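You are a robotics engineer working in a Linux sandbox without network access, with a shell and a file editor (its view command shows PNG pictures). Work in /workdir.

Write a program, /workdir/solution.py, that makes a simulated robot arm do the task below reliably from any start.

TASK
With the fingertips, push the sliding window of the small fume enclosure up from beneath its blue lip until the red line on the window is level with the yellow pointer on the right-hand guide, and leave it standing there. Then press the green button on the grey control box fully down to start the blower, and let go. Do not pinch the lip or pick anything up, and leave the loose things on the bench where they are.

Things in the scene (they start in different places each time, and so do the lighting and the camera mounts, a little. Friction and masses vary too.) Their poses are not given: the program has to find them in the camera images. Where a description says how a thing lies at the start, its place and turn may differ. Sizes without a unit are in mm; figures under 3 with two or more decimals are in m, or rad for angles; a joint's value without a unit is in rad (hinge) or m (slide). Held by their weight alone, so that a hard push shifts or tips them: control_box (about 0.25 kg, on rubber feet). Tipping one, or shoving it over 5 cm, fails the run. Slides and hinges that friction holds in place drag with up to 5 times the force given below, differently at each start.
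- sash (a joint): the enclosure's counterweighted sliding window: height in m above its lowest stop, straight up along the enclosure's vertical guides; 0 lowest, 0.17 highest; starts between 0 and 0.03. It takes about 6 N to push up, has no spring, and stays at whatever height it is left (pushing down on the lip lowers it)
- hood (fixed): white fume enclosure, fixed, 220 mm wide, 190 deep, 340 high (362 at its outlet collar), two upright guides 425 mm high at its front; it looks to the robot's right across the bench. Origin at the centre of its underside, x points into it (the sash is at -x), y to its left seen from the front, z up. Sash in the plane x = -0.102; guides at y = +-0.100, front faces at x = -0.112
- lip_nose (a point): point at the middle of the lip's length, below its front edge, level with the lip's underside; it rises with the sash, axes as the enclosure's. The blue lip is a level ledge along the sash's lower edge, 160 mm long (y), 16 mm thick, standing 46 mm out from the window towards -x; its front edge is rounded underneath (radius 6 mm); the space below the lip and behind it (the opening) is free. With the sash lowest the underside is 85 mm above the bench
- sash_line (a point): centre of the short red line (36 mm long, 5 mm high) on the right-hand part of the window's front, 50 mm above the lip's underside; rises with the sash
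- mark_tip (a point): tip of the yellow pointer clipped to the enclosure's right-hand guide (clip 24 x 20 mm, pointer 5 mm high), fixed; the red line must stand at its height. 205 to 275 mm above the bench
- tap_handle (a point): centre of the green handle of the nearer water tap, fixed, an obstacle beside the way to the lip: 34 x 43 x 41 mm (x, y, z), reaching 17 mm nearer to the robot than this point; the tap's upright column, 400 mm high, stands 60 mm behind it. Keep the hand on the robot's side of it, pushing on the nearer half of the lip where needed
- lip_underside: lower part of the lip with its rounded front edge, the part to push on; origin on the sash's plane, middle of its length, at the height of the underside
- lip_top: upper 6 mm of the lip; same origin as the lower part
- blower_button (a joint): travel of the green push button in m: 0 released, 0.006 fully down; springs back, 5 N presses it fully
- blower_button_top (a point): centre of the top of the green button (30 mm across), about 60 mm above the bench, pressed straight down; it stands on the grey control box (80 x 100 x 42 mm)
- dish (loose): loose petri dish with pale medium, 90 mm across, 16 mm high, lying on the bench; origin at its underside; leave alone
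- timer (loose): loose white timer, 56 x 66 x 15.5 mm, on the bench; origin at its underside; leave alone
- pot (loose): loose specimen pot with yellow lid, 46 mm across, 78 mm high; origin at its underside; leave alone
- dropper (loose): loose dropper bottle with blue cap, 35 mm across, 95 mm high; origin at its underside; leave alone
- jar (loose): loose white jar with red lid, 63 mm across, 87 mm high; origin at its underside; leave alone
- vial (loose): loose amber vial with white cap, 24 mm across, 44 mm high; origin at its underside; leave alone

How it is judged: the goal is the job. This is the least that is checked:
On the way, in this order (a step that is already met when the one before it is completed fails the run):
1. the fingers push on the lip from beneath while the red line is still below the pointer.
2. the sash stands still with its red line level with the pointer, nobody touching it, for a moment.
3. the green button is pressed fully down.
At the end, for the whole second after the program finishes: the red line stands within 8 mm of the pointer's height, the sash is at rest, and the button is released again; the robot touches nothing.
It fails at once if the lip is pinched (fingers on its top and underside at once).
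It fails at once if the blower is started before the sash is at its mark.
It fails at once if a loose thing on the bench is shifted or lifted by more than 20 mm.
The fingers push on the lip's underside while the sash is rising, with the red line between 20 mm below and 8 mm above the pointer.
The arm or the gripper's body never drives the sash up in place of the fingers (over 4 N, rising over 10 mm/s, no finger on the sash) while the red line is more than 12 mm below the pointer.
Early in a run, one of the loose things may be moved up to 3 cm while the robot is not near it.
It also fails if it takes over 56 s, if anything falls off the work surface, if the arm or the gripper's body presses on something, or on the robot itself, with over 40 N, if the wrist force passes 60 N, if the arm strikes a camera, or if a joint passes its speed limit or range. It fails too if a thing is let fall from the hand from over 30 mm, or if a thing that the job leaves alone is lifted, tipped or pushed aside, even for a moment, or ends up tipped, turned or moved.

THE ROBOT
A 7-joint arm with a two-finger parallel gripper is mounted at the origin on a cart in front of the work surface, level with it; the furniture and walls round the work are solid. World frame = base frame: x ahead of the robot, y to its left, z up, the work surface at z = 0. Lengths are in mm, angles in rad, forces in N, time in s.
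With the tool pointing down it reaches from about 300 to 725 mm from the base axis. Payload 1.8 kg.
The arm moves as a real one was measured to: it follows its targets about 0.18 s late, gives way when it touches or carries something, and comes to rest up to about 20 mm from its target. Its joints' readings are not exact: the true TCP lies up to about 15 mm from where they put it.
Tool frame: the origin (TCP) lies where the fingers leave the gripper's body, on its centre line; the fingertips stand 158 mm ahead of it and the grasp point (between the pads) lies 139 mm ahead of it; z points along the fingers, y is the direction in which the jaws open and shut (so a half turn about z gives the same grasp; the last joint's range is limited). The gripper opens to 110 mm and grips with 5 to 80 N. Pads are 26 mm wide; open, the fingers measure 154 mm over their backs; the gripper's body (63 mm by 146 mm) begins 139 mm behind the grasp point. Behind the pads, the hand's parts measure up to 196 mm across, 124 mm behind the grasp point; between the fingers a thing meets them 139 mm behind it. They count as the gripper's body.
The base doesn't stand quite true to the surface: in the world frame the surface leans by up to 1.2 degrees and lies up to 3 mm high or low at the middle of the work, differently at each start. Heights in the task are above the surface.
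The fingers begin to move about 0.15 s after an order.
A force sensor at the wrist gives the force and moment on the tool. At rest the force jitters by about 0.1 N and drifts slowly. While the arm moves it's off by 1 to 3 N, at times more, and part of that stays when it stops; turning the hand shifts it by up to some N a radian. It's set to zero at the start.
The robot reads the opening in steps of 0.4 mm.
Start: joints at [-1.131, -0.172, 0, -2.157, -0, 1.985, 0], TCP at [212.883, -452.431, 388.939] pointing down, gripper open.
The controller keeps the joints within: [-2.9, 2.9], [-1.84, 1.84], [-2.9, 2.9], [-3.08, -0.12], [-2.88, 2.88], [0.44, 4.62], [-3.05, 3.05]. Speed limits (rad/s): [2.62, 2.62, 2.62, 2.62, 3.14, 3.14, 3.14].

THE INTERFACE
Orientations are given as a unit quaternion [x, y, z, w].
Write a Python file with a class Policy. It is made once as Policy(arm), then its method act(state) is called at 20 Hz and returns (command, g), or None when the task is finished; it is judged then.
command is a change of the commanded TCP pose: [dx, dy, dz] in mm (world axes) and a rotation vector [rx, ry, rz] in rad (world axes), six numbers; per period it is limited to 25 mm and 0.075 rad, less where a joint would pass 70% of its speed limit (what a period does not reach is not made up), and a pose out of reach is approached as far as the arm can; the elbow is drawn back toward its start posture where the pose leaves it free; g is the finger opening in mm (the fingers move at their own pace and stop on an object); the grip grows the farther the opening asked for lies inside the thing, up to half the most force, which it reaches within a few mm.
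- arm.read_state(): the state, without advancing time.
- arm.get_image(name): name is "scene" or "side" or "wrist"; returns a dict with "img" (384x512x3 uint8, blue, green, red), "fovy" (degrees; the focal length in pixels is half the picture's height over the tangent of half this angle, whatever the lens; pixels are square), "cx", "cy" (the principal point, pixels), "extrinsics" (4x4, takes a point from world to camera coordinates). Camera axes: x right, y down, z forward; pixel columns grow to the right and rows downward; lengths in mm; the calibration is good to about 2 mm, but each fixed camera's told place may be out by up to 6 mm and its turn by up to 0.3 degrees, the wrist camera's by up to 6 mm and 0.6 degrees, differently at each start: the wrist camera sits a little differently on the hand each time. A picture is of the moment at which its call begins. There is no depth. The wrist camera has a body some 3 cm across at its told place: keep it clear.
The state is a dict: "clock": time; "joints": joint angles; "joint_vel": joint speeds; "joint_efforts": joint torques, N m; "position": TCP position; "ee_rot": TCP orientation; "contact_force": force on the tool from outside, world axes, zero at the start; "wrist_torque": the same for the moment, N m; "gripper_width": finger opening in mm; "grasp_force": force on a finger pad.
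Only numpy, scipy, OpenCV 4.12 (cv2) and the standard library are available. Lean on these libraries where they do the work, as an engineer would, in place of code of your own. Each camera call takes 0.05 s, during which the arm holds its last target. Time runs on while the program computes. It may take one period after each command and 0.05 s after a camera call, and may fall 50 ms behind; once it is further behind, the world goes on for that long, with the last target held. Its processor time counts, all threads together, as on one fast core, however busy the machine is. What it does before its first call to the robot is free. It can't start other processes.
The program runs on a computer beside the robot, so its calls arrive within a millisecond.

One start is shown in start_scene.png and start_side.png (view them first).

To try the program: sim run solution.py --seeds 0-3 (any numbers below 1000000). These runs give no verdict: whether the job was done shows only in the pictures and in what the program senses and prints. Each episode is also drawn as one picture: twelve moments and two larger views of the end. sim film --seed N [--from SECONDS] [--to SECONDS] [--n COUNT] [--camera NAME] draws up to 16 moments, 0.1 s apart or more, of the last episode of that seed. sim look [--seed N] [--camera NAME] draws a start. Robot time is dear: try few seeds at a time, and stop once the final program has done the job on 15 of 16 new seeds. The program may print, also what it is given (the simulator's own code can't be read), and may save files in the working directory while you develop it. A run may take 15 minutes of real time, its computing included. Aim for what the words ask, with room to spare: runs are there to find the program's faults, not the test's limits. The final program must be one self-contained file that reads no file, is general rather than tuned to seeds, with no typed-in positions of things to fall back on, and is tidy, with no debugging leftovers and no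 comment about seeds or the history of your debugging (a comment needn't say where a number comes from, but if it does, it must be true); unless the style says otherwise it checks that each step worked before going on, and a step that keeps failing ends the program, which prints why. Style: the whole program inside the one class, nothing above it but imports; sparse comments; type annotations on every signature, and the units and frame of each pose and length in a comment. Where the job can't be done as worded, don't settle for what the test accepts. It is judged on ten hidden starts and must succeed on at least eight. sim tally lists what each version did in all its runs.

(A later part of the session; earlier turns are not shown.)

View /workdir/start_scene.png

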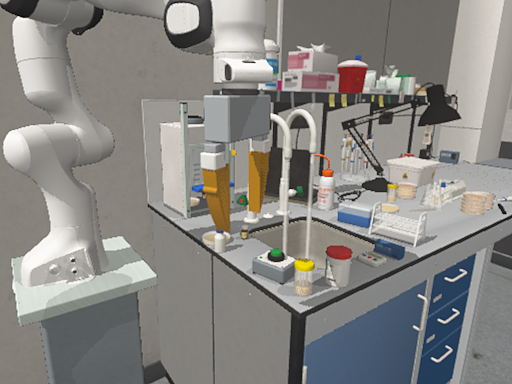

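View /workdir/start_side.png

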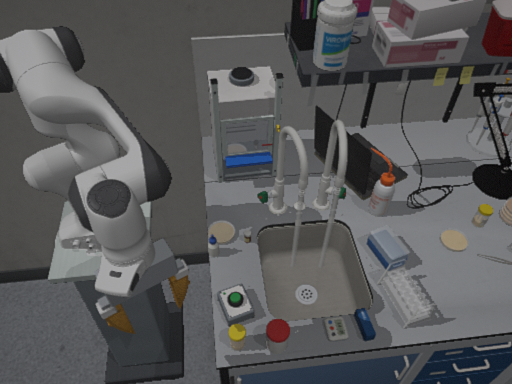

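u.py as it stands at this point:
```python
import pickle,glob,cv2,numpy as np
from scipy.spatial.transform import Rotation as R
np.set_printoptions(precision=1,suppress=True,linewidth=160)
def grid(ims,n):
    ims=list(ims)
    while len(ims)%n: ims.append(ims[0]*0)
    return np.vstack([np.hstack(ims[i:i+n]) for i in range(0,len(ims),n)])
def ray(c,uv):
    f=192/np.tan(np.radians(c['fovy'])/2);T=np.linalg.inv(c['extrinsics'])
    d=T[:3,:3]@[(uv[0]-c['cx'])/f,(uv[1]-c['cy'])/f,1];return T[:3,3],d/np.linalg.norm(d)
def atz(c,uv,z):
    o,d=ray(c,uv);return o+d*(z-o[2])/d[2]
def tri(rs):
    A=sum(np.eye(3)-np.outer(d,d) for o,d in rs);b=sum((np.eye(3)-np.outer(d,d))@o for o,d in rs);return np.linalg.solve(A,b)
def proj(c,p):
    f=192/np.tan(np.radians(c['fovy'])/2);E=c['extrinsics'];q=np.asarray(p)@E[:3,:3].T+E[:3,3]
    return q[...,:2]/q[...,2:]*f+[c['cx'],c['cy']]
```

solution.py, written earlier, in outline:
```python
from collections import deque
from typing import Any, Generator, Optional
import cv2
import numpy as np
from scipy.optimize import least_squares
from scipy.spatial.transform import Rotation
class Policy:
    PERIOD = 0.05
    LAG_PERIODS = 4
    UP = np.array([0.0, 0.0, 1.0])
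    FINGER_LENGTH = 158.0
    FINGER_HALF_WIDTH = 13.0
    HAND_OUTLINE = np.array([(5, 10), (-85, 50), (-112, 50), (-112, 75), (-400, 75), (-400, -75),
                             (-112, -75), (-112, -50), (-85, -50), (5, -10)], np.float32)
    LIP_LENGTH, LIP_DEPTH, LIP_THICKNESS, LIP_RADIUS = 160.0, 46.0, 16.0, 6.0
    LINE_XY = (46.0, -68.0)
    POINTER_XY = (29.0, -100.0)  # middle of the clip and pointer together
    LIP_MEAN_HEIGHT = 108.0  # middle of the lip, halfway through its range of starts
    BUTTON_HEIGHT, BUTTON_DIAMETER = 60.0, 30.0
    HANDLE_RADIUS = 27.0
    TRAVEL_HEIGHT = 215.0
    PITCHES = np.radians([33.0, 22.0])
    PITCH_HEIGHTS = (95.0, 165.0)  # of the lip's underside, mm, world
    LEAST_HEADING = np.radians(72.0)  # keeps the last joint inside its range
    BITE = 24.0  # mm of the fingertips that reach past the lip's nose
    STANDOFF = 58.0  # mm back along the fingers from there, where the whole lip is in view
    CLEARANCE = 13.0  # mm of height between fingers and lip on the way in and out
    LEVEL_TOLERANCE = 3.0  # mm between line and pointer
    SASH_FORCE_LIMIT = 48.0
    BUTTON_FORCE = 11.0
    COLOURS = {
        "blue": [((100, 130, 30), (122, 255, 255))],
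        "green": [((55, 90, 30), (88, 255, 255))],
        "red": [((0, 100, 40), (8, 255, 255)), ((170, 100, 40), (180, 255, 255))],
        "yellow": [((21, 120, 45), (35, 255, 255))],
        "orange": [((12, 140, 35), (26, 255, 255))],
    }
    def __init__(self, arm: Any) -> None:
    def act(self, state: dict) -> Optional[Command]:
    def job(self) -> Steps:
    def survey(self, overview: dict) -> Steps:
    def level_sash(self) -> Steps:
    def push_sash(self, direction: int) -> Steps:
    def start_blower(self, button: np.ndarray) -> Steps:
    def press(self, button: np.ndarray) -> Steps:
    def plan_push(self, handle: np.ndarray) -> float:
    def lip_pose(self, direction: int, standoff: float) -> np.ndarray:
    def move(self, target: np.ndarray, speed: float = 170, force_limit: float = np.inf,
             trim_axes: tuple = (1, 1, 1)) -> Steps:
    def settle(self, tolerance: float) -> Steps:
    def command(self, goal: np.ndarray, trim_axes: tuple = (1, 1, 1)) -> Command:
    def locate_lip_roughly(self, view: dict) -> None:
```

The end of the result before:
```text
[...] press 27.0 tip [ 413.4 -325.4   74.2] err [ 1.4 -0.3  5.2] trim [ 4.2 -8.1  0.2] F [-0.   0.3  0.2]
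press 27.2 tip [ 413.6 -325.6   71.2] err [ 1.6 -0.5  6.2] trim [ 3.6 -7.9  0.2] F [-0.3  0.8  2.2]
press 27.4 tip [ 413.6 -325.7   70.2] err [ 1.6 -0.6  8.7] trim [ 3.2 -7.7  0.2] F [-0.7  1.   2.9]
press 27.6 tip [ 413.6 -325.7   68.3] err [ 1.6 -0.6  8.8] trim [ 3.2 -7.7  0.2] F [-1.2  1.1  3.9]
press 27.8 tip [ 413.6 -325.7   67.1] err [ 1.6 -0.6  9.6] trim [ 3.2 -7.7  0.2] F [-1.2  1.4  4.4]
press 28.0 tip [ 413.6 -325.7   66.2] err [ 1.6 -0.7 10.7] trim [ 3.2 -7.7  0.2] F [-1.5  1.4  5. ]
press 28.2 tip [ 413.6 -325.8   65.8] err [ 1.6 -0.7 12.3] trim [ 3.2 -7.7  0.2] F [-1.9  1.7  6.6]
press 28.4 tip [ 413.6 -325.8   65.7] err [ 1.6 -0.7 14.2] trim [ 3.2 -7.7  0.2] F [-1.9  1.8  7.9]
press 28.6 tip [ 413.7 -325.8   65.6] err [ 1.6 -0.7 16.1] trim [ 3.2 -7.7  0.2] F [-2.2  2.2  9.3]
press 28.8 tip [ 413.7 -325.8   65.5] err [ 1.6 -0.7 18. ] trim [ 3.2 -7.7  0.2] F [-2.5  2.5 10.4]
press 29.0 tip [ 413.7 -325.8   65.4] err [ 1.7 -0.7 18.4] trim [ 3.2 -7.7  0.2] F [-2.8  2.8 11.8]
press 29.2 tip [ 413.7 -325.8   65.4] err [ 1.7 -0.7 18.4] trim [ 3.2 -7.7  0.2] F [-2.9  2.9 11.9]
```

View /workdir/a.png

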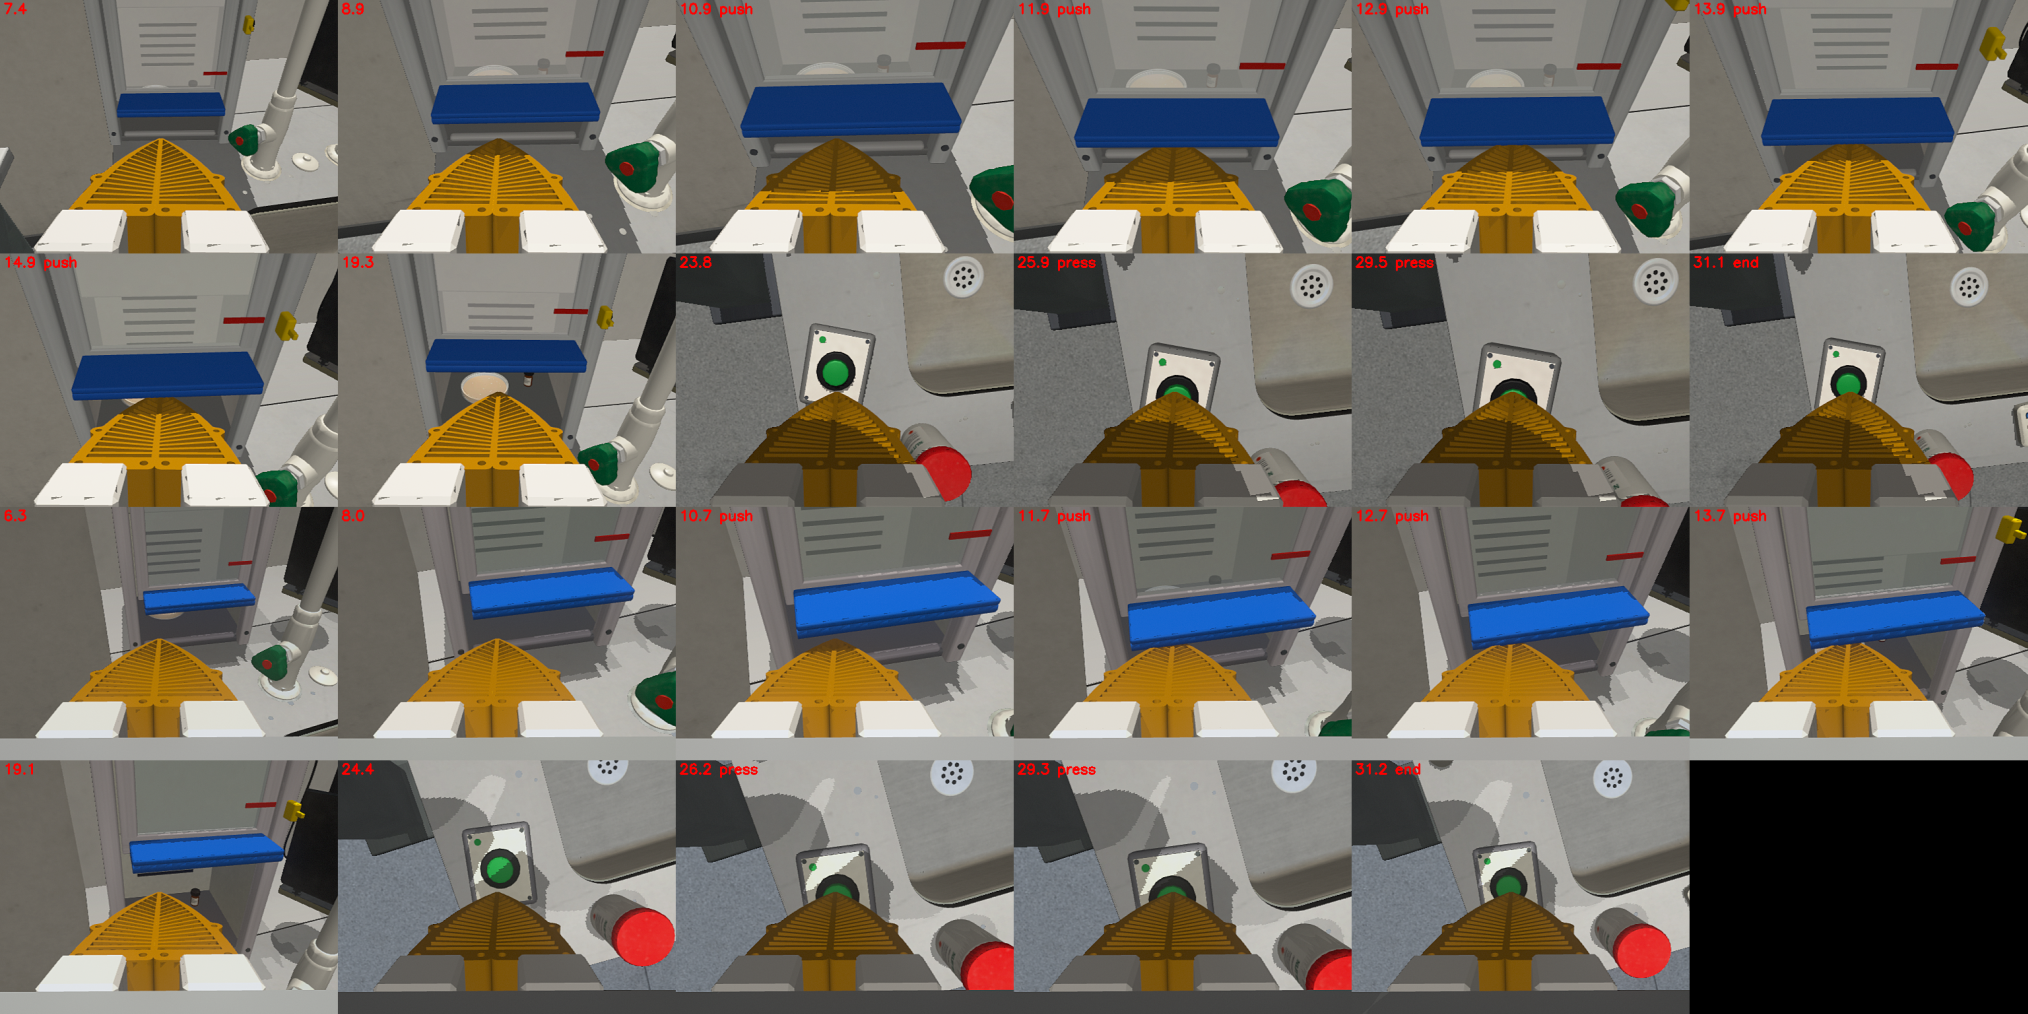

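```bash
cd /workdir; cat > m.py <<'E'
from u import *
import sys
from solution import Policy
s=Policy.__new__(Policy);C=[]
for f in sys.argv[1:]:
    P,T=pickle.load(open(f,'rb'))
    for p in P:
        if p['cam']!='wrist' or p['t']>21: continue
        p['hsv']=cv2.cvtColor(p['img'],cv2.COLOR_BGR2HSV);s.nose=p['nose'];s.yaw=p['yaw']
        for o in s.outlines(p,'yellow'):
            c=s.centroid(o)
            if c[1]>190: continue
            print(p['t'],c,cv2.contourArea(o),s.mark_height(p,'yellow',s.POINTER_XY,(5,36)),s.mark_height(p,'red',s.LINE_XY,(26,46)))
            x,y=c.astype(int);h=p['hsv'][max(y-20,0):y+20,x-15:x+15].reshape(-1,3);print('   ',np.percentile(h[h[:,1]>110],[2,20,50,80,98],axis=0).T.ravel())
            im=p['img'].copy();im[o[:,1],o[:,0]]=(255,0,255);C.append(cv2.resize(cv2.getRectSubPix(im,(71,71),tuple(c.round())),None,fx=5,fy=5,interpolation=0))
cv2.imwrite('a.png',grid(C,5))
E
python3 m.py d/r527_154.pkl d/r531_121.pkl
```

View /workdir/a.png

```text
5.6 [346.6  99.8] 220.5 204.780141203256 125.3159400117477
    [ 23.   24.   24.   25.  117.1 149.4 255.  255.  255.  255.   18.4  86.  118.  130.2 144. ]
5.6 [346.9  99.8] 221.0 212.87780078848172 135.45266633745572
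    [ 23.   24.   24.   25.   25.  150.5 255.  255.  255.  255.   37.4  86.  119.  131.  144.5]
5.75 [347.8 100.5] 226.0 214.72597615488607 138.09440594702673
    [ 22.3  24.   24.   25.  120.  144.  255.  255.  255.  255.   12.4  86.  117.5 130.  146. ]
7.4 [376.1  37.4] 350.0 214.70594674185037 138.5326451467836
    [ 23.   24.   24.   25.   33.9 144.7 255.  255.  255.  255.   42.8  90.  123.  140.  154.2]
13.9 [459.5  67.5] 1424.5 217.39087429378063 188.9968227051964
    [ 24.  24.  25.  25.  25. 255. 255. 255. 255. 255.  92.  95. 106. 138. 147.]
14.9 [433.7 111. ] 1044.0 217.5696827440113 215.5916709908838
    [ 24.   24.   25.   25.   25.  227.3 255.  255.  255.  255.   92.2  96.  120.  140.  152. ]
19.3 [404.4  97.1] 632.5 215.97917631063655 216.31164069664203
    [ 23.   24.   24.   25.   25.  174.7 255.  255.  255.  255.   90.   96.  124.  146.  155.3]
4.8 [399.2  34. ] 339.0 251.8880707542703 145.11218557654027
    [ 22.   24.   24.   24.   28.  151.  216.  242.5 255.  255.   83.   90.  108.  134.  233. ]
4.8 [398.8  34.9] 336.0 247.31704602808387 139.33509994038
    [ 22.   23.   24.   24.   28.  150.9 219.  245.  255.  255.   81.   89.  108.  133.4 229.5]
4.95 [398.   36.3] 339.0 253.43059709088348 149.69547148242322
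    [ 22.   24.   24.   24.   28.  133.6 219.  243.  255.  255.   83.   89.  110.  131.6 234.5]
13.65 [485.2  34.9] 1274.5 260.56143238663753 228.7616015728156
    [ 23.   24.   24.   25.   29.  173.8 250.  255.  255.  255.   84.6  97.  100.  127.  234. ]
19.1 [444.1  76.8] 683.5 257.70644449369354 260.3493049166724
    [ 22.   24.   24.   24.  114.  145.  228.4 252.  255.  255.   28.7  95.  100.  130.  233.3]
```

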